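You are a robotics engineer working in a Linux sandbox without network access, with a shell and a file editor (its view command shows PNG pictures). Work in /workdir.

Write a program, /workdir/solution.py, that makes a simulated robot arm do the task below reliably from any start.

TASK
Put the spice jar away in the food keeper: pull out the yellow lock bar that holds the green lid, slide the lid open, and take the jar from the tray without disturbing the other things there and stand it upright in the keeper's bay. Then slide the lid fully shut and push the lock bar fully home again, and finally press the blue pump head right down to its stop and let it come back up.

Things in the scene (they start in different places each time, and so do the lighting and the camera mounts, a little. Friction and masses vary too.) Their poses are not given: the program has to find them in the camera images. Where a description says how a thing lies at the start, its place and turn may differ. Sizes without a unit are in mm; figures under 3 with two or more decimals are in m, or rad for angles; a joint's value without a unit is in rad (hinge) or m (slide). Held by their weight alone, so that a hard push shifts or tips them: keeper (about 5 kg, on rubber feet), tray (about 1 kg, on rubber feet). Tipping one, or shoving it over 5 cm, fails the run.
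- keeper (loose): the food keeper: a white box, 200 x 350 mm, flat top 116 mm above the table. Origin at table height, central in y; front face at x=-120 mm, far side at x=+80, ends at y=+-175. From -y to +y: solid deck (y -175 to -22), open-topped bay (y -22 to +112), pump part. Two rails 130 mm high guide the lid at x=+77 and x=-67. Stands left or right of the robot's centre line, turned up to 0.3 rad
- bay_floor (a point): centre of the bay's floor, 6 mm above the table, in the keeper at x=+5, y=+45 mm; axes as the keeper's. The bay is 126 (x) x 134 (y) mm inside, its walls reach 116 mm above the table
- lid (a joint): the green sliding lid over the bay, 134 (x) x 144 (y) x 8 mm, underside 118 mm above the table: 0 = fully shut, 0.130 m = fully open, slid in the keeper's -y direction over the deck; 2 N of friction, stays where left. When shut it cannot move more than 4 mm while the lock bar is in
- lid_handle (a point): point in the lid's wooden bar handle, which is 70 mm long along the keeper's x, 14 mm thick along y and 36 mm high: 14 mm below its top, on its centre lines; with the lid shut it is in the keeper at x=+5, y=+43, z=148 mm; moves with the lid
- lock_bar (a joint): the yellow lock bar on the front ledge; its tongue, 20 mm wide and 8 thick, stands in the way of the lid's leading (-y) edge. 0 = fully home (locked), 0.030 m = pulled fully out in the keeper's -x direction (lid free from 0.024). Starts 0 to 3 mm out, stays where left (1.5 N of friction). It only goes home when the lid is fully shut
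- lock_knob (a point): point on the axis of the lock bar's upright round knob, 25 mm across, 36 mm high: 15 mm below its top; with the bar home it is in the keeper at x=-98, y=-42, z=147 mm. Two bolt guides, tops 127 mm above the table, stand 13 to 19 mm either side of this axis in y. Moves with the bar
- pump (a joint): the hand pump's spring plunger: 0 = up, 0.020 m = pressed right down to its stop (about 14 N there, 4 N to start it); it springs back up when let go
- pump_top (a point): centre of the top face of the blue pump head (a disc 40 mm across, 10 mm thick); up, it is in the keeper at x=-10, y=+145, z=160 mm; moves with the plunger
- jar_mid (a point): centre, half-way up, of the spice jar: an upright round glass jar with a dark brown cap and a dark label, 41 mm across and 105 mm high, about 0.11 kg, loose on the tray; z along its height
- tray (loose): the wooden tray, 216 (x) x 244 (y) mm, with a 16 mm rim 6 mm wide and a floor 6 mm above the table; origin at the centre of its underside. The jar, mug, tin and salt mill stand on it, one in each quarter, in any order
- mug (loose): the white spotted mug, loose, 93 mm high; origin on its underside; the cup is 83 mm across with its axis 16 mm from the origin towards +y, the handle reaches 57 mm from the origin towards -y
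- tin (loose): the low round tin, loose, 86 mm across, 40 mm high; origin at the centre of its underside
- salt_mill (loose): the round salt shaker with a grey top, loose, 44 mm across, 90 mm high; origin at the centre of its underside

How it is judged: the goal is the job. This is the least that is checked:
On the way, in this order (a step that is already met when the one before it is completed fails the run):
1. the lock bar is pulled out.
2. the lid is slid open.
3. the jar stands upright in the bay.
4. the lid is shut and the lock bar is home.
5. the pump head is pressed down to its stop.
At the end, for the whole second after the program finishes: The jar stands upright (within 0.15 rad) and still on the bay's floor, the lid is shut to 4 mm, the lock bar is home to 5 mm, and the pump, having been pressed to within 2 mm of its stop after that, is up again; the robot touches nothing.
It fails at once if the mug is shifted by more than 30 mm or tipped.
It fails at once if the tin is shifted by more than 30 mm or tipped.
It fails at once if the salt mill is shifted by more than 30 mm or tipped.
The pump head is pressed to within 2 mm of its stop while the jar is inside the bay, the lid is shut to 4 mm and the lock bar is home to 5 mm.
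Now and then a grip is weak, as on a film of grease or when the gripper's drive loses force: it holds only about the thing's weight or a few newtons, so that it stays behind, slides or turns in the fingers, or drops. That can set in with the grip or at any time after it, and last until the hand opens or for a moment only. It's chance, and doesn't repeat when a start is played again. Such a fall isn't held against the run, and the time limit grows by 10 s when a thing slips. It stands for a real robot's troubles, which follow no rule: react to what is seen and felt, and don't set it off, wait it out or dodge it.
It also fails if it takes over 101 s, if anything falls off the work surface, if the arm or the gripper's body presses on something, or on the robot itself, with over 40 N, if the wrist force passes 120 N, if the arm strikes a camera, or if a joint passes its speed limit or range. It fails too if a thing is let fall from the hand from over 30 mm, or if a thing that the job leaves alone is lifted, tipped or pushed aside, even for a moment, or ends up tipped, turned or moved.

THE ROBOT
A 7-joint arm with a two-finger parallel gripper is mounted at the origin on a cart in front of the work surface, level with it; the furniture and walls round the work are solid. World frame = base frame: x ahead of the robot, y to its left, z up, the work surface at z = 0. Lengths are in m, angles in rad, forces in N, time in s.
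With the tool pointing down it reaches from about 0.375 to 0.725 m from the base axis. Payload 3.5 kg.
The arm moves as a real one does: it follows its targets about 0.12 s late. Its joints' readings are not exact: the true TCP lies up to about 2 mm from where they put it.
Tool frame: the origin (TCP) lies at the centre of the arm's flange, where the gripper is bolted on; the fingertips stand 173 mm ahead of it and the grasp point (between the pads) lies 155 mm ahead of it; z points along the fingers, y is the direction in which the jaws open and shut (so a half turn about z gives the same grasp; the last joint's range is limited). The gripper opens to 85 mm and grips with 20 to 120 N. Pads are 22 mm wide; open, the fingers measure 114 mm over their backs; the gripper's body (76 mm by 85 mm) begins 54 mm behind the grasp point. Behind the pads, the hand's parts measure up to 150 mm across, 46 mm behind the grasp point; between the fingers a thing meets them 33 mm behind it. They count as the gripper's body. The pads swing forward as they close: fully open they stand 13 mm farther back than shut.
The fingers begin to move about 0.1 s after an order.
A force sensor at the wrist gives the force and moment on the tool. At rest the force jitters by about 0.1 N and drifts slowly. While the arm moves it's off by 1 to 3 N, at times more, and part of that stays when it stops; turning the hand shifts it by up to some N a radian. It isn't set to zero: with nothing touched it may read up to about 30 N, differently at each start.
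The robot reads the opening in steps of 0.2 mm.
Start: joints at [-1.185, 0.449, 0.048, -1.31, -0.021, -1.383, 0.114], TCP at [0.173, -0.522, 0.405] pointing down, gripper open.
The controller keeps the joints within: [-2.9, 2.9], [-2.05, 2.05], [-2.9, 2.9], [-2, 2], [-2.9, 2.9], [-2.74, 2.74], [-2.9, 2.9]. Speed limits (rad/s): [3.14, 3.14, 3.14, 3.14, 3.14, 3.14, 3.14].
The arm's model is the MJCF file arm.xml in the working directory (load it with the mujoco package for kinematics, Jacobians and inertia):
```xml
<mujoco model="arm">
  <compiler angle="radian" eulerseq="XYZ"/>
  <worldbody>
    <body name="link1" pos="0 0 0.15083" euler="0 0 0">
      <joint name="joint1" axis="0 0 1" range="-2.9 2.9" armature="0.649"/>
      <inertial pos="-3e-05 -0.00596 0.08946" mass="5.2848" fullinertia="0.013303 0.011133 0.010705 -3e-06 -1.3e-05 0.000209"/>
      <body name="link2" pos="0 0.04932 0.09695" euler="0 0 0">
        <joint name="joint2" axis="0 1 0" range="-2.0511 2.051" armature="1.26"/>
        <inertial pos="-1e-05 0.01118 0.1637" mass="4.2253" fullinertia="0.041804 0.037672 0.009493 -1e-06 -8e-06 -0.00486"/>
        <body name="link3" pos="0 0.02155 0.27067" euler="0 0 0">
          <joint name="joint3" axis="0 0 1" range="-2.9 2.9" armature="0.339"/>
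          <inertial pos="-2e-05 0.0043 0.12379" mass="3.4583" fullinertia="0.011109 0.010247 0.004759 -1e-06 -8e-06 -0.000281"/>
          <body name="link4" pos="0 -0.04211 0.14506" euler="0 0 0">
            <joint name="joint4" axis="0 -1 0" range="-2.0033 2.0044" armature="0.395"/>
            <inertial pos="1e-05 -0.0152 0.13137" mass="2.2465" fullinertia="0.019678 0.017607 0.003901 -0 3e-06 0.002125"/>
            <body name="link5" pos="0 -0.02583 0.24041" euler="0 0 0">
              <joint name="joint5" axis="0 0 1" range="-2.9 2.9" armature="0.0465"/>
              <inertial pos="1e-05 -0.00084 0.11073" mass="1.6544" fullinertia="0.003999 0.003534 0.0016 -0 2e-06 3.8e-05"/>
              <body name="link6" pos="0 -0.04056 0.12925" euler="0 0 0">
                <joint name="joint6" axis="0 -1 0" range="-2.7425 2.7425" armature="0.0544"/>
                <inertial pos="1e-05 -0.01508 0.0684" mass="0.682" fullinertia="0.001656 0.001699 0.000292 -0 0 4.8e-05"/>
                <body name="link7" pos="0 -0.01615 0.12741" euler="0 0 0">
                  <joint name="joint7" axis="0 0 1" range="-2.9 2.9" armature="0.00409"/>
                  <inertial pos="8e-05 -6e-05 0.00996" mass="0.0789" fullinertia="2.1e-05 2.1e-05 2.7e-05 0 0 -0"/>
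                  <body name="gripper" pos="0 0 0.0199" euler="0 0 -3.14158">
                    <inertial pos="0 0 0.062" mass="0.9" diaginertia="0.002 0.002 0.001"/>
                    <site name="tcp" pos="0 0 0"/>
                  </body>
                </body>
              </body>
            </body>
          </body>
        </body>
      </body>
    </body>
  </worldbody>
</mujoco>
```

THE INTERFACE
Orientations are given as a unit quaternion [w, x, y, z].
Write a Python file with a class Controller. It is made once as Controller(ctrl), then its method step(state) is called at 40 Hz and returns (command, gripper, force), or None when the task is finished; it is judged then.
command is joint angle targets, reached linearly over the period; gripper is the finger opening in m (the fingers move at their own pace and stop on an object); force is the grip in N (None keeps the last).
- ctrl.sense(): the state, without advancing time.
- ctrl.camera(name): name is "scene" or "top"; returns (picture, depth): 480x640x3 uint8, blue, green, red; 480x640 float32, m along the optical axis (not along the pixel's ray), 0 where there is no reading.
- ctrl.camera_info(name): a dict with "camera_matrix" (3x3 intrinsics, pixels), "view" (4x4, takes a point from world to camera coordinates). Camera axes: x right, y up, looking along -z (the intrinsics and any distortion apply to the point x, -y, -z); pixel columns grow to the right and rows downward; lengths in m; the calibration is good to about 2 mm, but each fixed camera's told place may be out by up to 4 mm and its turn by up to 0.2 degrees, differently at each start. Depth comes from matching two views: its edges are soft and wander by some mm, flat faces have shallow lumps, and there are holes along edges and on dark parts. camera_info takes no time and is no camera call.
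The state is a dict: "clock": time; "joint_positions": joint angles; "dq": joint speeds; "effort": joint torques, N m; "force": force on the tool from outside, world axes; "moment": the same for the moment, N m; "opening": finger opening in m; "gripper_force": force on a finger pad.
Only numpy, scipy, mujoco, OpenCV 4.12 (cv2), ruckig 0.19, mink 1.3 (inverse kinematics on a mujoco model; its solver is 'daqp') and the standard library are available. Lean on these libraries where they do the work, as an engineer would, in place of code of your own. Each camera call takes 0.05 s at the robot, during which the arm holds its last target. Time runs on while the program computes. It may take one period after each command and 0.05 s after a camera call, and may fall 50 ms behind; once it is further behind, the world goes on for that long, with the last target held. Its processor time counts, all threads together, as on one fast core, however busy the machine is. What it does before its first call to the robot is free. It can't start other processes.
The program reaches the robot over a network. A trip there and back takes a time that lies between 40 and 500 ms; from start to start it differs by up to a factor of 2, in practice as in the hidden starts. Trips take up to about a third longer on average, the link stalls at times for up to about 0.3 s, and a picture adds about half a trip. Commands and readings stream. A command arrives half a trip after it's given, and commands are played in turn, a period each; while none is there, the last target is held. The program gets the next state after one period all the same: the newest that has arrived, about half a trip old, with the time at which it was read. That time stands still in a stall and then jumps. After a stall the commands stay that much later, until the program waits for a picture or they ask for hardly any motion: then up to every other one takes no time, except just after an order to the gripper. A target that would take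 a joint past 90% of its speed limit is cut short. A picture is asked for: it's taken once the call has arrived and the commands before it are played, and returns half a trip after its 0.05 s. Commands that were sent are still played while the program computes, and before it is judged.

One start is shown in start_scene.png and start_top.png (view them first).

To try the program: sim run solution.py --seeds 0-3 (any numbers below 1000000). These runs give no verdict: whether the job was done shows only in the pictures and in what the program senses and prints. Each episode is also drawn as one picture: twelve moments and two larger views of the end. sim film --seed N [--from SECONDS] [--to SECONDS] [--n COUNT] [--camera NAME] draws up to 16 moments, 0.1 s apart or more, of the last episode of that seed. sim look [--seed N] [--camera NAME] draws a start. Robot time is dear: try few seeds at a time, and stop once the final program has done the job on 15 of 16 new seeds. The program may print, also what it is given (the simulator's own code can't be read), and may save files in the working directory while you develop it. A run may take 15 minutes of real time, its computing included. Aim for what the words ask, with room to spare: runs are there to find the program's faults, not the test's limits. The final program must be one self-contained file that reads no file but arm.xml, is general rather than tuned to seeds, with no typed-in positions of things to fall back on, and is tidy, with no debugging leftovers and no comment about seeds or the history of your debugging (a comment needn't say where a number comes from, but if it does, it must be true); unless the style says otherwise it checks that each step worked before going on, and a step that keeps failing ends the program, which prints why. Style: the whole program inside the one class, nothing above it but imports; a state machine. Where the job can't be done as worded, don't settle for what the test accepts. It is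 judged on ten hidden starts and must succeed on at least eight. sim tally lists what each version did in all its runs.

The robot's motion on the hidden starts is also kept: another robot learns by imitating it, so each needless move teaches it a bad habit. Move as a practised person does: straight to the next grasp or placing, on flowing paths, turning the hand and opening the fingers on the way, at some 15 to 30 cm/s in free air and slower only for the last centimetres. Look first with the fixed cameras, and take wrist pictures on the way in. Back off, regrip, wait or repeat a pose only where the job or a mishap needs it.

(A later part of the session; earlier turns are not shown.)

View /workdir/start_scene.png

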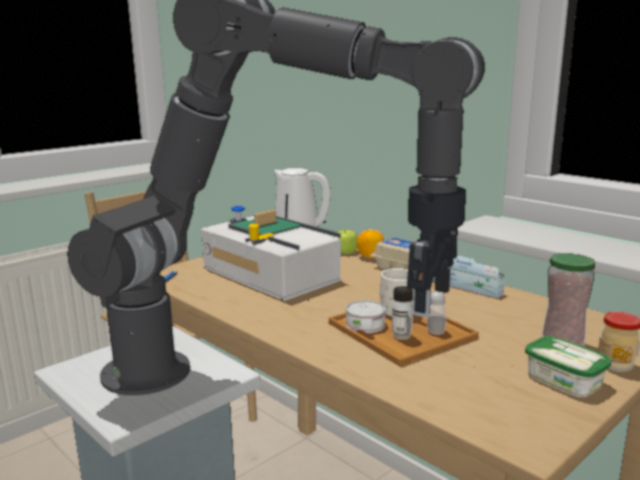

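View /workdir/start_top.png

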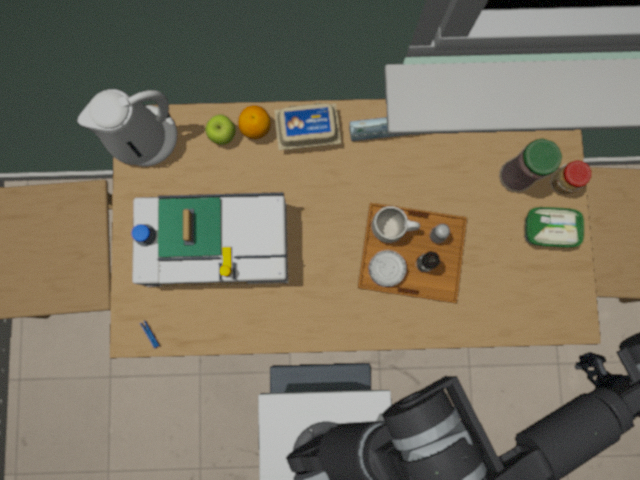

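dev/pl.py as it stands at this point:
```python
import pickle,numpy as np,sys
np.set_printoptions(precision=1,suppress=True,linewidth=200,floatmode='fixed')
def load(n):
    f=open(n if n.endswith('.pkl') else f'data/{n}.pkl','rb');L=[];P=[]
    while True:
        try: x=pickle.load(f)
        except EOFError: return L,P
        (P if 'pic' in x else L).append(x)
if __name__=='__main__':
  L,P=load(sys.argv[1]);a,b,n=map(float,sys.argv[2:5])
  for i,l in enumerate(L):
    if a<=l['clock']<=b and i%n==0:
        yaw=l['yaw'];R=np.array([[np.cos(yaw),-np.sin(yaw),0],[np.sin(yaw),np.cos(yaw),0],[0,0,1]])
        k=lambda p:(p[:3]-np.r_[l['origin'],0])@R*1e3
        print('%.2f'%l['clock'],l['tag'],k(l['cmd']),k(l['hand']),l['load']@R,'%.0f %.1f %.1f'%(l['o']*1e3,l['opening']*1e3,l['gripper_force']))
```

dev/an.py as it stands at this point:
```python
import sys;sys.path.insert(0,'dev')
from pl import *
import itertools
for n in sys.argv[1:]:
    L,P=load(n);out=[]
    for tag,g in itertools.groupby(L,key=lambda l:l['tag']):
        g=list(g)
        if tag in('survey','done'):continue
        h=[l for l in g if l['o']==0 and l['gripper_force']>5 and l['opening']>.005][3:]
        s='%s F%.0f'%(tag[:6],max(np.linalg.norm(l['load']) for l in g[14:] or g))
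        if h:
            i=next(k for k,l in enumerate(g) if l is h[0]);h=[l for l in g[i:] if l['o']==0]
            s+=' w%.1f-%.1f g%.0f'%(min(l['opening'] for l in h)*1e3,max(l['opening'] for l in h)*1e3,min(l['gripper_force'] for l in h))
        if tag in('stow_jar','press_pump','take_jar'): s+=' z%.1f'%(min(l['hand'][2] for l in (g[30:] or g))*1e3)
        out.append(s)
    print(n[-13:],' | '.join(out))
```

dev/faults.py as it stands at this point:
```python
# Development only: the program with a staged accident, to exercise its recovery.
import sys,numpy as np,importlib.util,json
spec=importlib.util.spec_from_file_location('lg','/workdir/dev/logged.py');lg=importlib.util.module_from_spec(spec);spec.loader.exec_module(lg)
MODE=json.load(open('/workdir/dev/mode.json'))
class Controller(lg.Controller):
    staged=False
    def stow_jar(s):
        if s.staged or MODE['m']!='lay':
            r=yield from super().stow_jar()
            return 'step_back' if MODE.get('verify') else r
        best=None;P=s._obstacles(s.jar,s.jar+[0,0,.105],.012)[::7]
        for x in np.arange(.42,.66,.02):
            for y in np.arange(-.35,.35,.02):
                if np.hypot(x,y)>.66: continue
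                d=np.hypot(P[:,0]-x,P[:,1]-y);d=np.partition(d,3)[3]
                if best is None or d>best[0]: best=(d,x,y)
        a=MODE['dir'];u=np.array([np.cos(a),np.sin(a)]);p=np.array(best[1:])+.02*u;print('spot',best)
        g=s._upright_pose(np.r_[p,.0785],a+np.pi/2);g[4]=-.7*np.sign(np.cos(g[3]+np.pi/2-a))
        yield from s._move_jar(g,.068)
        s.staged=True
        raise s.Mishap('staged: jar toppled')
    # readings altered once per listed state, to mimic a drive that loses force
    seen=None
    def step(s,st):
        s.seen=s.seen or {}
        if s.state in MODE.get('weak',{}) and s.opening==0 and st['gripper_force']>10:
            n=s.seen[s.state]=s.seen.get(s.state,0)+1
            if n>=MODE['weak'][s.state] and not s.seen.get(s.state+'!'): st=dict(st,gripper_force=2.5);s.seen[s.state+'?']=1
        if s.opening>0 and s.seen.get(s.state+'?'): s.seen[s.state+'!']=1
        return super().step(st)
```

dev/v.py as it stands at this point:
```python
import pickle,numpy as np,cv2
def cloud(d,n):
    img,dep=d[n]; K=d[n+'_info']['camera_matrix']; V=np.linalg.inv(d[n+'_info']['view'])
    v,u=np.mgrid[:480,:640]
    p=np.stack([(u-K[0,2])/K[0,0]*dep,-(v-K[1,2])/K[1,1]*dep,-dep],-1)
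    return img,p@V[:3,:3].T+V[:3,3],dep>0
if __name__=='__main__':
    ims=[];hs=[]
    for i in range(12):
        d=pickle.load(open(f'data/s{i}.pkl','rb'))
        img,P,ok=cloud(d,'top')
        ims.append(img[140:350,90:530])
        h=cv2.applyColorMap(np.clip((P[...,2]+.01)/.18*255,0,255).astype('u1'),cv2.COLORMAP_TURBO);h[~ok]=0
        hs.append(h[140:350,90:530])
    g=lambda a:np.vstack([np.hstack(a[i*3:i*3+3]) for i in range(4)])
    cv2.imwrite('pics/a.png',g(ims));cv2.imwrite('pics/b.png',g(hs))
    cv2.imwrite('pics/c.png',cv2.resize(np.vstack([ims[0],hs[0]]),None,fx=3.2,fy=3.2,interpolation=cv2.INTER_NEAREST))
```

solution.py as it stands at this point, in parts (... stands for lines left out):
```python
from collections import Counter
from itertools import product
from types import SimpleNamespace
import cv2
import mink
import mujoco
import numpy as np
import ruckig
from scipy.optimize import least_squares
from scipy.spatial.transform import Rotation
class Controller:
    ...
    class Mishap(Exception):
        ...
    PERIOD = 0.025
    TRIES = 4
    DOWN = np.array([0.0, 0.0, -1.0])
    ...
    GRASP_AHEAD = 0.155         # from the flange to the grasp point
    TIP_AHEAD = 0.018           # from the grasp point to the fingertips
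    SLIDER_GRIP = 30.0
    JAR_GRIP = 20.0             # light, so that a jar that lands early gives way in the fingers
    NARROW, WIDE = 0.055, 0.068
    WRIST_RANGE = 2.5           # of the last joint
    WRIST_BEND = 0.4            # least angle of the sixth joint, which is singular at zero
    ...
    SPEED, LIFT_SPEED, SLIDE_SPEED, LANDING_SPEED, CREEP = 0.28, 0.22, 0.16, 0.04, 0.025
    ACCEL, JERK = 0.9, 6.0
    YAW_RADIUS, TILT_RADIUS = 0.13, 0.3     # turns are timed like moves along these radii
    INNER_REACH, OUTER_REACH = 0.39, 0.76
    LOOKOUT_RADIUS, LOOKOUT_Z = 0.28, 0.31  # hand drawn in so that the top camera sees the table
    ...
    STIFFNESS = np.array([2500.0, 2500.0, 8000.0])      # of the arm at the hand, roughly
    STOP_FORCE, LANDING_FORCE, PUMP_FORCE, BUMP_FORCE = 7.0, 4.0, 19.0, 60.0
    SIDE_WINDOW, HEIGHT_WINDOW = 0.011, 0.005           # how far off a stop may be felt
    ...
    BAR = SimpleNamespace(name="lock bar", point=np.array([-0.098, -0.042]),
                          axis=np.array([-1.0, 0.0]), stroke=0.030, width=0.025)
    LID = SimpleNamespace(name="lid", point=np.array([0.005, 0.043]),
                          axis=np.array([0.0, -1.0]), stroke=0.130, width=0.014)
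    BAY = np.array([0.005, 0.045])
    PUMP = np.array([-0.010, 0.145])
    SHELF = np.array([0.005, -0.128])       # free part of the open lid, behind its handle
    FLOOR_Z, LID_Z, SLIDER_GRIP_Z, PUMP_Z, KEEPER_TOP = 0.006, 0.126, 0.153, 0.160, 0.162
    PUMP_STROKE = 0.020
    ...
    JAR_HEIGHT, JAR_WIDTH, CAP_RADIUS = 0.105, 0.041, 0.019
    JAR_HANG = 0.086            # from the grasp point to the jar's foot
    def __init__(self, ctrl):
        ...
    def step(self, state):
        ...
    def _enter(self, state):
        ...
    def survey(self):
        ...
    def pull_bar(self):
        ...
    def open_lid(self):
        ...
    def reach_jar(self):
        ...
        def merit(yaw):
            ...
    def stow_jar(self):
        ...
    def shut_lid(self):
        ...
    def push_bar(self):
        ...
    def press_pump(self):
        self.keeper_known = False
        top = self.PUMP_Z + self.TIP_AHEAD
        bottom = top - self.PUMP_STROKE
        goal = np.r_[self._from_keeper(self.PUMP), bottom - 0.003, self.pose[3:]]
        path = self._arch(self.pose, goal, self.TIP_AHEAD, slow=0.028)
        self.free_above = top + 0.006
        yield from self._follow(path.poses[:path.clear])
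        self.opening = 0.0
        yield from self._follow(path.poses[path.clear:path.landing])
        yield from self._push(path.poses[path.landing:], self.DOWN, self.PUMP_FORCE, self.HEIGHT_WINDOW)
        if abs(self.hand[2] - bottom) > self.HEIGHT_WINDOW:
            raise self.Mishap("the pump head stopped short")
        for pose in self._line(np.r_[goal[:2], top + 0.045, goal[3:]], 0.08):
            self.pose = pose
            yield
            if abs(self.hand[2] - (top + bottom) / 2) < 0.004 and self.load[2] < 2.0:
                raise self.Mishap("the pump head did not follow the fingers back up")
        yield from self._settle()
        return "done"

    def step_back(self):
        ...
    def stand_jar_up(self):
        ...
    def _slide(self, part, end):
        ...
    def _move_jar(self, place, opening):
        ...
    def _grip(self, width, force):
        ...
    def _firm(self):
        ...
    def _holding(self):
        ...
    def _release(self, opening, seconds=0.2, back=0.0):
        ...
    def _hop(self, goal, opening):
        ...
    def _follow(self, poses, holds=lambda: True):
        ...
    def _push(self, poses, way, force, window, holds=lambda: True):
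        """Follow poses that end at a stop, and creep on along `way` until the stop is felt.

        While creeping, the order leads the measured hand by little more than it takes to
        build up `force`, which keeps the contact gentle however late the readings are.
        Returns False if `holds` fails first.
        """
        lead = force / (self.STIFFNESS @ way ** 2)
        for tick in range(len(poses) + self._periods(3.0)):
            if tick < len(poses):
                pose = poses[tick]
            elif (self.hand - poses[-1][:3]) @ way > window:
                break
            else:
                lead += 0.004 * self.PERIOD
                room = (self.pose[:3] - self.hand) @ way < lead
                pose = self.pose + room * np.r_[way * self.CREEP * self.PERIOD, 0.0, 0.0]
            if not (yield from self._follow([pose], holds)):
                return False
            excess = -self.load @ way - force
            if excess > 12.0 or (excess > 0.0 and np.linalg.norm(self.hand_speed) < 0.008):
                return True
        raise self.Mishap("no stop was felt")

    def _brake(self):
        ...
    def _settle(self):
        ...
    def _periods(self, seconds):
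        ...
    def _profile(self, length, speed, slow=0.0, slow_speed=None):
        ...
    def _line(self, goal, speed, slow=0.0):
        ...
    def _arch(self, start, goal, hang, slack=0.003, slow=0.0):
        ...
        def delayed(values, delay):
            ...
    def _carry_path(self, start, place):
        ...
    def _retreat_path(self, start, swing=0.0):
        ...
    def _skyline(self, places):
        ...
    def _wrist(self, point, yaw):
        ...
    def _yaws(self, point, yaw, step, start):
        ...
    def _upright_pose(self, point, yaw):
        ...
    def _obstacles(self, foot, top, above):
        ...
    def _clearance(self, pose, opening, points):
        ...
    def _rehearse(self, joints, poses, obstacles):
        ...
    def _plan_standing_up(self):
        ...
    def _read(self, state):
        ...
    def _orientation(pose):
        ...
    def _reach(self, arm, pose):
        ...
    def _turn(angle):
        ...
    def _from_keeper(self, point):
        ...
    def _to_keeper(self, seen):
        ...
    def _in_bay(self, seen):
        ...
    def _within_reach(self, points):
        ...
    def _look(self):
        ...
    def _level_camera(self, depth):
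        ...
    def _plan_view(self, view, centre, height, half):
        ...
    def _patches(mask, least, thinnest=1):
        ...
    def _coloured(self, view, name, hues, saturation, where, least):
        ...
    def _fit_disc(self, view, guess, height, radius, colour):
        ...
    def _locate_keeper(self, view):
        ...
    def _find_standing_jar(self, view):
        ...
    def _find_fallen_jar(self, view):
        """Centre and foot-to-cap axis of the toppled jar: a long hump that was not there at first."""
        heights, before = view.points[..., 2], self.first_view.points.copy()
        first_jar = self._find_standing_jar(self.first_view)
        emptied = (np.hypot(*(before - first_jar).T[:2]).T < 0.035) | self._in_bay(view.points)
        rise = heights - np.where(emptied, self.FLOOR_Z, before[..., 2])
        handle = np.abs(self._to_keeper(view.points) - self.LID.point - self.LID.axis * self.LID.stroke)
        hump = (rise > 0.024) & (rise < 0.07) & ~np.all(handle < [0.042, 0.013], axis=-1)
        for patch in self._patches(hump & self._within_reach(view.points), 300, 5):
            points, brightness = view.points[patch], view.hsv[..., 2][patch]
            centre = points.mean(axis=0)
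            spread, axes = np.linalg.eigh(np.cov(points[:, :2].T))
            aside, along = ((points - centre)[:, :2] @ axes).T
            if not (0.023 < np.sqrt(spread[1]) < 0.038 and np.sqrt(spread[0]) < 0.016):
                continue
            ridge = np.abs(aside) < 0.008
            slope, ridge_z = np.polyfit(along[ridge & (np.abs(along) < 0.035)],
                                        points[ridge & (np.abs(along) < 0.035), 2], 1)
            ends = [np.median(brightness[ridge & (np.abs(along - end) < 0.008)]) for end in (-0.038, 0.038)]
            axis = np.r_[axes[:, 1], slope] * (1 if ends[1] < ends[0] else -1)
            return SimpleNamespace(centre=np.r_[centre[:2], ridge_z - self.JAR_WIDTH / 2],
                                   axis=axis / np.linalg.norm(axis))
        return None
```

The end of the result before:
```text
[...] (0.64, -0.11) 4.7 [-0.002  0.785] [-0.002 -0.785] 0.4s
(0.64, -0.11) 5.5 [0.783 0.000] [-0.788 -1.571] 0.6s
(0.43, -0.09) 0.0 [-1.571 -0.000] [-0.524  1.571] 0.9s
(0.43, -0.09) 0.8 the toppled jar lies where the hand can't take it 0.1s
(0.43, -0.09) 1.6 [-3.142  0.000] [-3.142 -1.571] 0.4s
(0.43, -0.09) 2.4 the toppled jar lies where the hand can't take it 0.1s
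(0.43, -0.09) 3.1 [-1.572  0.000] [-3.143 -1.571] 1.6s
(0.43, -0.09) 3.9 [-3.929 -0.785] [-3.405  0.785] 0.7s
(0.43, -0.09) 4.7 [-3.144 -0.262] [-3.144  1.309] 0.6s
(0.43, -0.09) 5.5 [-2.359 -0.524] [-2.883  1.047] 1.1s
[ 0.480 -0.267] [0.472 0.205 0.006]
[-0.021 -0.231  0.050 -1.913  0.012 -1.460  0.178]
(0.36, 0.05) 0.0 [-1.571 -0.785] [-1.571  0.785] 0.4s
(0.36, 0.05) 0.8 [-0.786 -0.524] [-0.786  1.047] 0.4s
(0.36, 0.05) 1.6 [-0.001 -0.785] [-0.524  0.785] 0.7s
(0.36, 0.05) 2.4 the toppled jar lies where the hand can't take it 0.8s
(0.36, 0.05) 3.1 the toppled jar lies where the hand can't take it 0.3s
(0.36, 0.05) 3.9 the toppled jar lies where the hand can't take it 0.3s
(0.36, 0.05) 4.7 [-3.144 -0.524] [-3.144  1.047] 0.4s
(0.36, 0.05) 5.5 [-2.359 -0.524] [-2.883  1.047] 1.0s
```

```bash
cd /workdir; python - <<'E'
s=open('dev/faults.py').read()
s=s.replace("if np.hypot(x,y)>.66: continue","if np.hypot(x,y)>MODE.get('r',.6): continue")
s=s.replace("        yield from s._move_jar(g,.068)","        assert s._rehearse(s.arm.q,np.vstack([s._carry_path(s.pose,g).poses,s._retreat_path(g).poses]),P[P[:,2]>.05]) is not None\n        yield from s._move_jar(g,.068)")
open('dev/faults.py','w').write(s)
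E
echo '{"m":"lay","dir":1.2}' > dev/mode.json; sim run dev/faults.py --seeds 10
```

```text
seed 10: stopped at 12.22 s: the program stopped with an error, or used up its computing time (12.22 s, 0.07 s of it while the program computed)
  peaks (forces smoothed over 0.04 s; joint_speed as a share of its limit): {'wrist_N': 24.85, 'joint_speed': 0.76}
  printed:
    Traceback (most recent call last):
      File "/workdir/dev/faults.py", line 31, in step
        return super().step(st)
               ~~~~~~~~~~~~^^^^
      File "/workdir/dev/logged.py", line 12, in step
        r=super().step(st)
      File "/workdir/solution.py", line 117, in step
        next(self.action)
        ~~~~^^^^^^^^^^^^^
      File "/workdir/dev/faults.py", line 19, in stow_jar
        assert s._rehearse(s.arm.q,np.vstack([s._carry_path(s.pose,g).poses,s._retreat_path(g).poses]),P[P[:,2]>.05]) is not None
               ^^^^^^^^^^^^^^^^^^^^^^^^^^^^^^^^^^^^^^^^^^^^^^^^^^^^^^^^^^^^^^^^^^^^^^^^^^^^^^^^^^^^^^^^^^^^^^^^^^^^^^^^^^^^^^^^^^
    AssertionError
    LOG /workdir/data/L963167511
      0.3 s  pull_bar
      5.9 s  open_lid
     10.0 s  reach_jar
     12.2 s  stow_jar
    spot (np.float64(0.09108550892355105), np.float64(0.5800000000000001), np.float64(-0.10999999999999976))
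seed 10 drawn, picture: /workdir/pics/film_36_10.png
1 run
```

```bash
cd /workdir; python - <<'E'
s=open('dev/faults.py').read()
a=s.index("        best=None");b=s.index("        yield from s._move_jar(g")
s=s[:a]+"        g=s.lay_pose()\n"+s[b:]
s=s.replace("    # readings altered",'''    def lay_pose(s):
        P=s._obstacles(s.jar,s.jar+[0,0,.105],.012)[::7];spots=[];s.jar=None
        for x in np.arange(.38,.66,.02):
            for y in np.arange(-.35,.35,.02):
                if .42<np.hypot(x,y)<MODE.get('r',.64): spots.append((np.partition(np.hypot(P[:,0]-x,P[:,1]-y),3)[3],x,y))
        for best in sorted(spots)[::-1][:9:3]:
          for a in MODE['dir']+np.array([0,.5,-.5,3.14,1,-1]):
            u=np.array([np.cos(a),np.sin(a)]);p=np.array(best[1:])+.02*u
            g=s._upright_pose(np.r_[p,.0785],a+np.pi/2);g[4]=-.7*np.sign(np.cos(g[3]+np.pi/2-a))
            if s._rehearse(s.arm.q,np.vstack([s._carry_path(s.pose,g).poses,s._retreat_path(g).poses]),P[P[:,2]>.05]) is not None:
                print('spot',np.round(best,3),a);return g
    # readings altered''')
open('dev/faults.py','w').write(s)
E
cat > dev/off3.py <<'E'
import sys;sys.path[:0]=['.','dev']
import numpy as np,pickle,os
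from faults import Controller
for i in (11,3,8,6):
    d=pickle.load(open(f'data/s{i}.pkl','rb'))
    class C:
        camera=lambda s,n:d[n]
        camera_info=lambda s,n:d[n+'_info']
    c=Controller(C());os.remove(c.name+'.pkl');c._read(d['s0']);next(c.survey())
    for p in c._arch(c.pose,c._upright_pose(c.jar+[0,0,.086],.7),.018).poses: c._reach(c.arm,p)
    c.pose=p;print(i,c.lay_pose())
E
python dev/off3.py
```

```text
LOG /workdir/data/L13446553
spot [ 0.103  0.62  -0.11 ] 1.2
11 [ 0.62724716 -0.09135922  0.0785     -3.51238898  0.7       ]
LOG /workdir/data/L14210518
spot [ 0.094  0.38  -0.35 ] 4.34
3 [ 0.37272317 -0.36862922  0.0785     -3.51398163 -0.7       ]
LOG /workdir/data/L14890701
spot [0.094 0.38  0.19 ] 1.7
8 [ 0.37742311  0.2098333   0.0785     -3.01238898  0.7       ]
LOG /workdir/data/L15490963
spot [0.161 0.38  0.33 ] 1.2
6 [ 0.38724716  0.34864078  0.0785     -0.37079633 -0.7       ]
```

```bash
cd /workdir; sim run dev/faults.py --seeds 10; echo '{"m":"lay","dir":-1.9}' > dev/mode.json; sim run dev/faults.py --seeds 6
```

```text
seed 10: ran (49.06 s, 0.47 s of it while the program computed)
  peaks (forces smoothed over 0.04 s; joint_speed as a share of its limit): {'wrist_N': 24.95, 'joint_speed': 0.78}
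  printed:
    LOG /workdir/data/L23753555
      0.3 s  pull_bar
      5.9 s  open_lid
     10.0 s  reach_jar
     12.2 s  stow_jar
    spot [ 0.107  0.62  -0.11 ] 1.2
    stow_jar: staged: jar toppled
     16.4 s  step_back
     19.1 s  survey
     19.4 s  stand_jar_up
     27.5 s  step_back
     29.7 s  survey
     29.9 s  reach_jar
     31.5 s  stow_jar
     35.2 s  shut_lid
     40.1 s  push_bar
     43.5 s  press_pump
     47.6 s  done
    offset [-6.141482    3.18589006]
seed 10 drawn, picture: /workdir/pics/film_37_10.png
1 run
seed 6: ran (50.1 s, 0.46 s of it while the program computed)
  peaks (forces smoothed over 0.04 s; joint_speed as a share of its limit): {'wrist_N': 25.27, 'joint_speed': 0.81}
  printed:
    LOG /workdir/data/L156948124
      0.3 s  pull_bar
      5.9 s  open_lid
     10.4 s  reach_jar
     12.8 s  stow_jar
    spot [ 0.091  0.38  -0.35 ] -1.4
    stow_jar: staged: jar toppled
     17.1 s  step_back
     19.4 s  survey
     19.7 s  stand_jar_up
     27.8 s  step_back
     30.1 s  survey
     30.3 s  reach_jar
     32.1 s  stow_jar
     35.7 s  shut_lid
     40.8 s  push_bar
     44.4 s  press_pump
     48.7 s  done
    offset [-0.12831403  0.06224451]
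seed 6 drawn, picture: /workdir/pics/film_38_6.png
1 run
```

```bash
cd /workdir; sim film --seed 10 --from 19 --to 38 --n 16; python - <<'E'
import sys;sys.path.insert(0,'dev')
from pl import load
import cv2,numpy as np
rows=[]
for n in ('L23753555','L156948124'):
    L,P=load(n);rows.append(np.hstack([p['pic'][120:400,80:560] for p in (P[0],P[1],P[-1])]))
cv2.imwrite('pics/a.png',np.vstack(rows))
E
python dev/an.py L23753555 L156948124; ls -t pics | head -3
```

View /workdir/pics/a.png

View /workdir/pics/part_5_10.png

```text
picture: /workdir/pics/part_5_10.png
L23753555 pull_b F25 w23.9-23.9 g30 | open_l F16 w13.5-13.5 g33 | reach_ F3 | stow_j F14 w40.1-40.1 g22 z78.5 | step_b F4 | stand_ F9 w40.3-40.3 g24 | step_b F3 | reach_ F2 | stow_j F12 w39.3-39.3 g22 z92.6 | shut_l F14 w13.5-13.5 g32 | push_b F23 w23.9-23.9 g32 | press_ F25 z158.7
L156948124 pull_b F19 w23.9-23.9 g31 | open_l F15 w13.5-13.5 g33 | reach_ F2 | stow_j F14 w40.1-40.1 g22 z78.5 | step_b F3 | stand_ F13 w40.3-40.3 g22 | step_b F2 | reach_ F4 | stow_j F10 w40.1-40.1 g23 z92.7 | shut_l F12 w13.5-13.5 g32 | push_b F17 w23.9-23.9 g31 | press_ F26 z158.9
a.png
part_5_10.png
film_38_6.png
```

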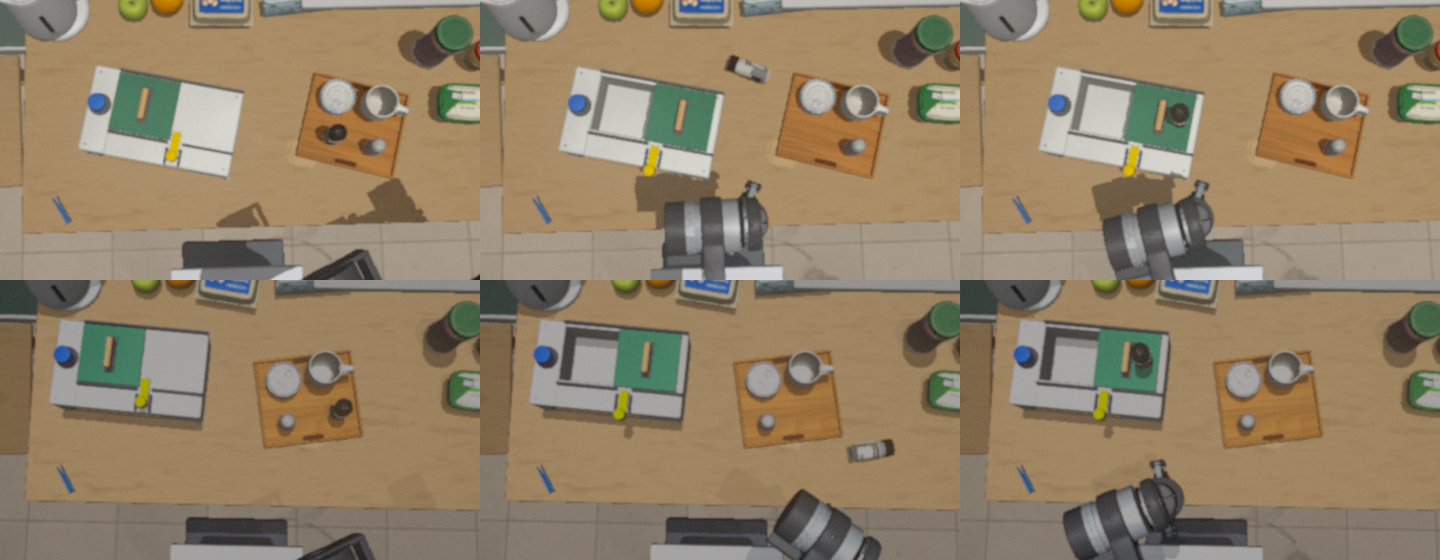

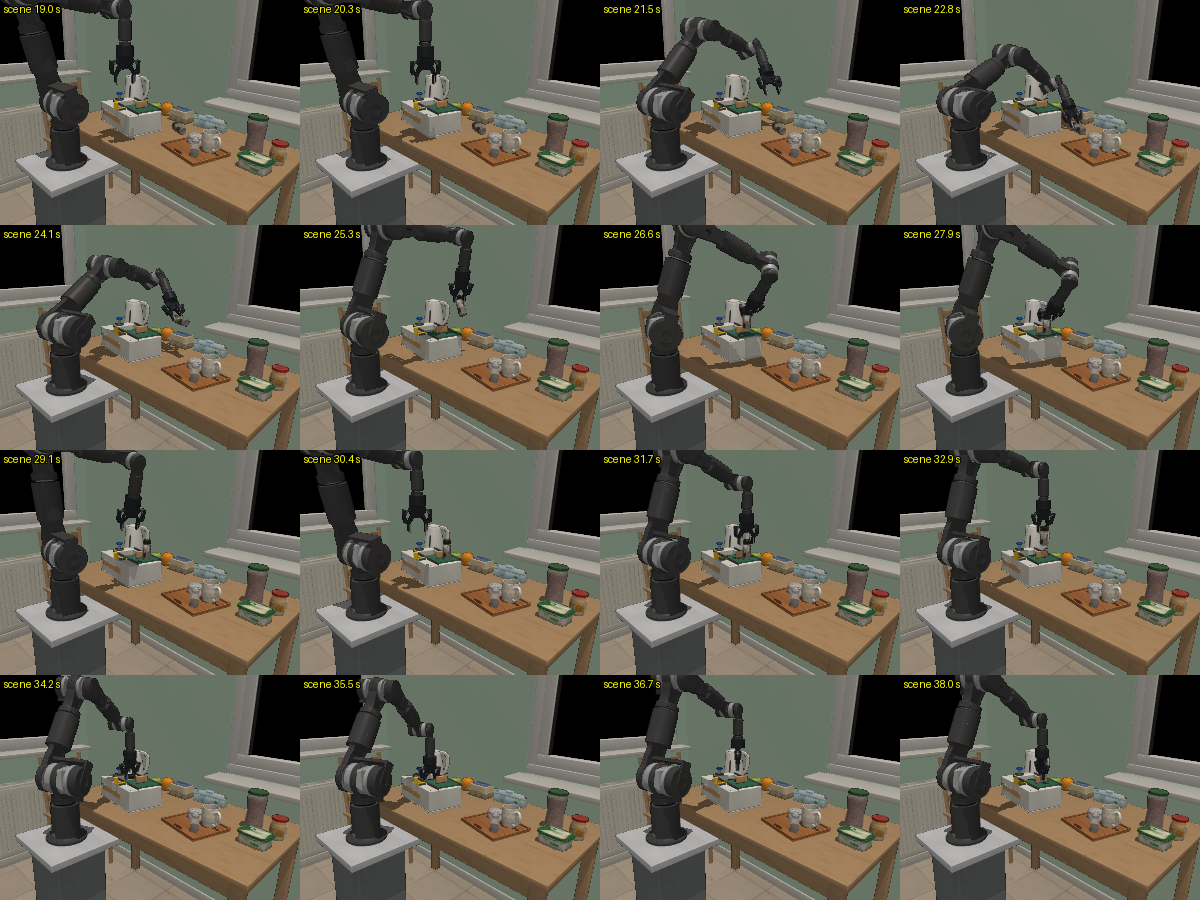

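```bash
cd /workdir; python - <<'E'
s=open('solution.py').read()
def rep(a,b):
    global s
    assert s.count(a)==1,(s.count(a),a)
    s=s.replace(a,b)
rep("        lead = force / (self.STIFFNESS @ way ** 2)\n","        start, lead = self.hand, force / (self.STIFFNESS @ way ** 2)\n")
rep('''            if excess > 12.0 or (excess > 0.0 and np.linalg.norm(self.hand_speed) < 0.008):
''','''            under_way = tick >= len(poses) or (self.hand - start) @ way > 0.005
            halted = under_way and np.linalg.norm(self.hand_speed) < 0.008
            if excess > (0.0 if halted else 12.0):
''')
rep("top + 0.045, goal[3:]], 0.08)","top + 0.04, goal[3:]], 0.12)")
a=s.index("            ridge = np.abs(aside) < 0.008");b=s.index("            axis = np.r_[axes[:, 1], slope]")
s=s[:a]+'''            ridge = (np.abs(aside) < 0.008) & (np.abs(along) < 0.035)
            ends = [(np.abs(aside) < 0.013) & (np.abs(along - end) < 0.008) for end in (-0.04, 0.04)]
            if min(zone.sum() for zone in (ridge, *ends)) < 10:
                continue
            slope, ridge_z = np.polyfit(along[ridge], points[ridge, 2], 1)
            ends = [np.percentile(brightness[zone], 75) for zone in ends]
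'''+s[b:]
open('solution.py','w').write(s)
E
cat > dev/marg.py <<'E'
import sys,glob,pickle;sys.path[:0]=['.','dev']
from pl import load
import numpy as np,cv2
from types import SimpleNamespace as NS
from solution import Controller
np.set_printoptions(precision=1,suppress=True,linewidth=200)
def view(p): return NS(picture=p['pic'],hsv=cv2.cvtColor(p['pic'],cv2.COLOR_BGR2HSV),points=p['points'])
seen=set()
for f in sorted(glob.glob('data/L*.pkl')):
    L,P=load(f)
    if not P: continue
    c=Controller(None);c.camera=P[0]['camera'];v=c.view=c.first_view=view(P[0]);c._locate_keeper(v);jar=c._find_standing_jar(v)
    for p in P[1:]:
        j=c._find_standing_jar(view(p))
        if j is not None and c._in_bay(j): print('   in bay, off centre mm',(c._to_keeper(j)-c.BAY)*1e3)
        if j is None: print('   fallen',np.array(c._find_fallen_jar(view(p)).axis)*10)
    key=tuple(c.origin.round(2))
    if key in seen: continue
    seen.add(key)
    def at(xy,z,r):
        m=(np.hypot(*(v.points[...,:2]-xy).transpose(2,0,1))<r)&(abs(v.points[...,2]-z)<.015);return np.percentile(v.hsv[m],[10,90],axis=0).T.astype(int).tolist()
    tb=np.median(v.hsv[...,2][abs(v.points[...,2])<.005])
    g=jar+[0,0,.086];ar=c._obstacles(jar,jar+[0,0,.105],.046);ar=ar[np.hypot(*(ar-g)[:,:2].T)<.14]
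    rooms=[c._clearance(np.r_[g,y,0],.068,ar) for y in np.linspace(0,np.pi,36)]
    print(f[5:-4],'cap/table %.2f'%(at(jar[:2],.108,.014)[2][1]/tb),'lid',at(c._from_keeper([.005,.09]),.126,.02)[:2],'pump',at(c._from_keeper(c.PUMP),.16,.014)[:2],'knob',at(c._from_keeper(c.BAR.point),.16,.008)[:2],'room %.0f..%.0f'%(min(rooms)*1e3,max(rooms)*1e3))
# resisting force seen in mid-slide
w=[]
for f in glob.glob('data/L*.pkl'):
    L,P=load(f)
    for l in L:
        d={'open_lid':(1,1,-.07,.05),'shut_lid':(1,-1,-.09,.03),'pull_bar':(0,1,-.118,-.09),'push_bar':(0,-1,-.14,-.108)}.get(l['tag'])
        if d and l['o']==0 and l['gripper_force']>15:
            ax=Controller._turn(l['yaw'])[:,d[0]];x=(l['hand'][:2]-l['origin'])@ax
            if d[2]<x<d[3]: w.append((d[1]*l['load'][:2]@ax,np.linalg.norm(l['sp'])))
w=np.array(w);print('mid-slide resistance max',w[:,0].max(),'when slow',w[w[:,1]<.008,0].max())
E
python dev/marg.py
```

```text
   fallen [ 1.8 -9.8  0.1]
   fallen [ 2.0 -9.8 -0.3]
L156948124 cap/table 0.49 lid [[76, 78], [114, 127]] pump [[107, 109], [182, 204]] knob [[29, 30], [255, 255]] room 14..52
   in bay, off centre mm [-4.9 -0.7]
L169157110 cap/table 0.39 lid [[75, 77], [124, 135]] pump [[105, 106], [171, 189]] knob [[29, 30], [255, 255]] room 5..37
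L188025794 cap/table 0.45 lid [[71, 74], [93, 103]] pump [[107, 109], [165, 177]] knob [[25, 27], [255, 255]] room 29..42
   fallen [ 3.3  9.4 -0.2]
   fallen [ 3.4  9.4 -0.3]
L256703726 cap/table 0.36 lid [[74, 76], [123, 141]] pump [[105, 107], [202, 223]] knob [[25, 25], [255, 255]] room 11..33
L257188491 cap/table 0.43 lid [[76, 78], [121, 135]] pump [[106, 107], [166, 199]] knob [[24, 24], [255, 255]] room 4..39
L257468137 cap/table 0.36 lid [[72, 74], [122, 135]] pump [[105, 106], [202, 219]] knob [[26, 26], [255, 255]] room 11..41
L257700957 cap/table 0.35 lid [[74, 76], [126, 143]] pump [[106, 107], [163, 185]] knob [[24, 24], [255, 255]] room 16..27
   in bay, off centre mm [ 2.5 -3.0]
L350622939 cap/table 0.49 lid [[73, 75], [107, 118]] pump [[107, 108], [161, 174]] knob [[25, 26], [255, 255]] room 11..41
L450704535 cap/table 0.37 lid [[75, 78], [124, 143]] pump [[106, 107], [202, 226]] knob [[26, 28], [255, 255]] room 17..38
L451649410 cap/table 0.38 lid [[74, 76], [126, 137]] pump [[105, 106], [187, 205]] knob [[30, 31], [255, 255]] room 19..36
L451676431 cap/table 0.40 lid [[74, 76], [124, 135]] pump [[104, 105], [209, 241]] knob [[28, 30], [255, 255]] room 10..43
   in bay, off centre mm [-0.7 -2.8]
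L542422347 cap/table 0.41 lid [[73, 75], [120, 134]] pump [[105, 107], [192, 213]] knob [[30, 31], [255, 255]] room 7..44
L544432061 cap/table 0.42 lid [[77, 78], [127, 140]] pump [[106, 107], [175, 193]] knob [[27, 29], [255, 255]] room 29..47
L546328105 cap/table 0.37 lid [[76, 79], [126, 146]] pump [[105, 107], [213, 237]] knob [[24, 25], [255, 255]] room 9..25
   in bay, off centre mm [ 1.0 -1.6]
   fallen [9.5 3.2 0.4]
   fallen [9.4 3.3 0.2]
   fallen [ 9.4  3.5 -0.1]
   fallen [ 9.5  3.1 -0.1]
   in bay, off centre mm [ 3.9 -2.8]
L743555884 cap/table 0.38 lid [[74, 76], [112, 127]] pump [[105, 106], [187, 214]] knob [[24, 25], [255, 255]] room 19..45
   in bay, off centre mm [-0.5 -1.8]
mid-slide resistance max 5.828775392378429 when slow 3.905242758982624
```

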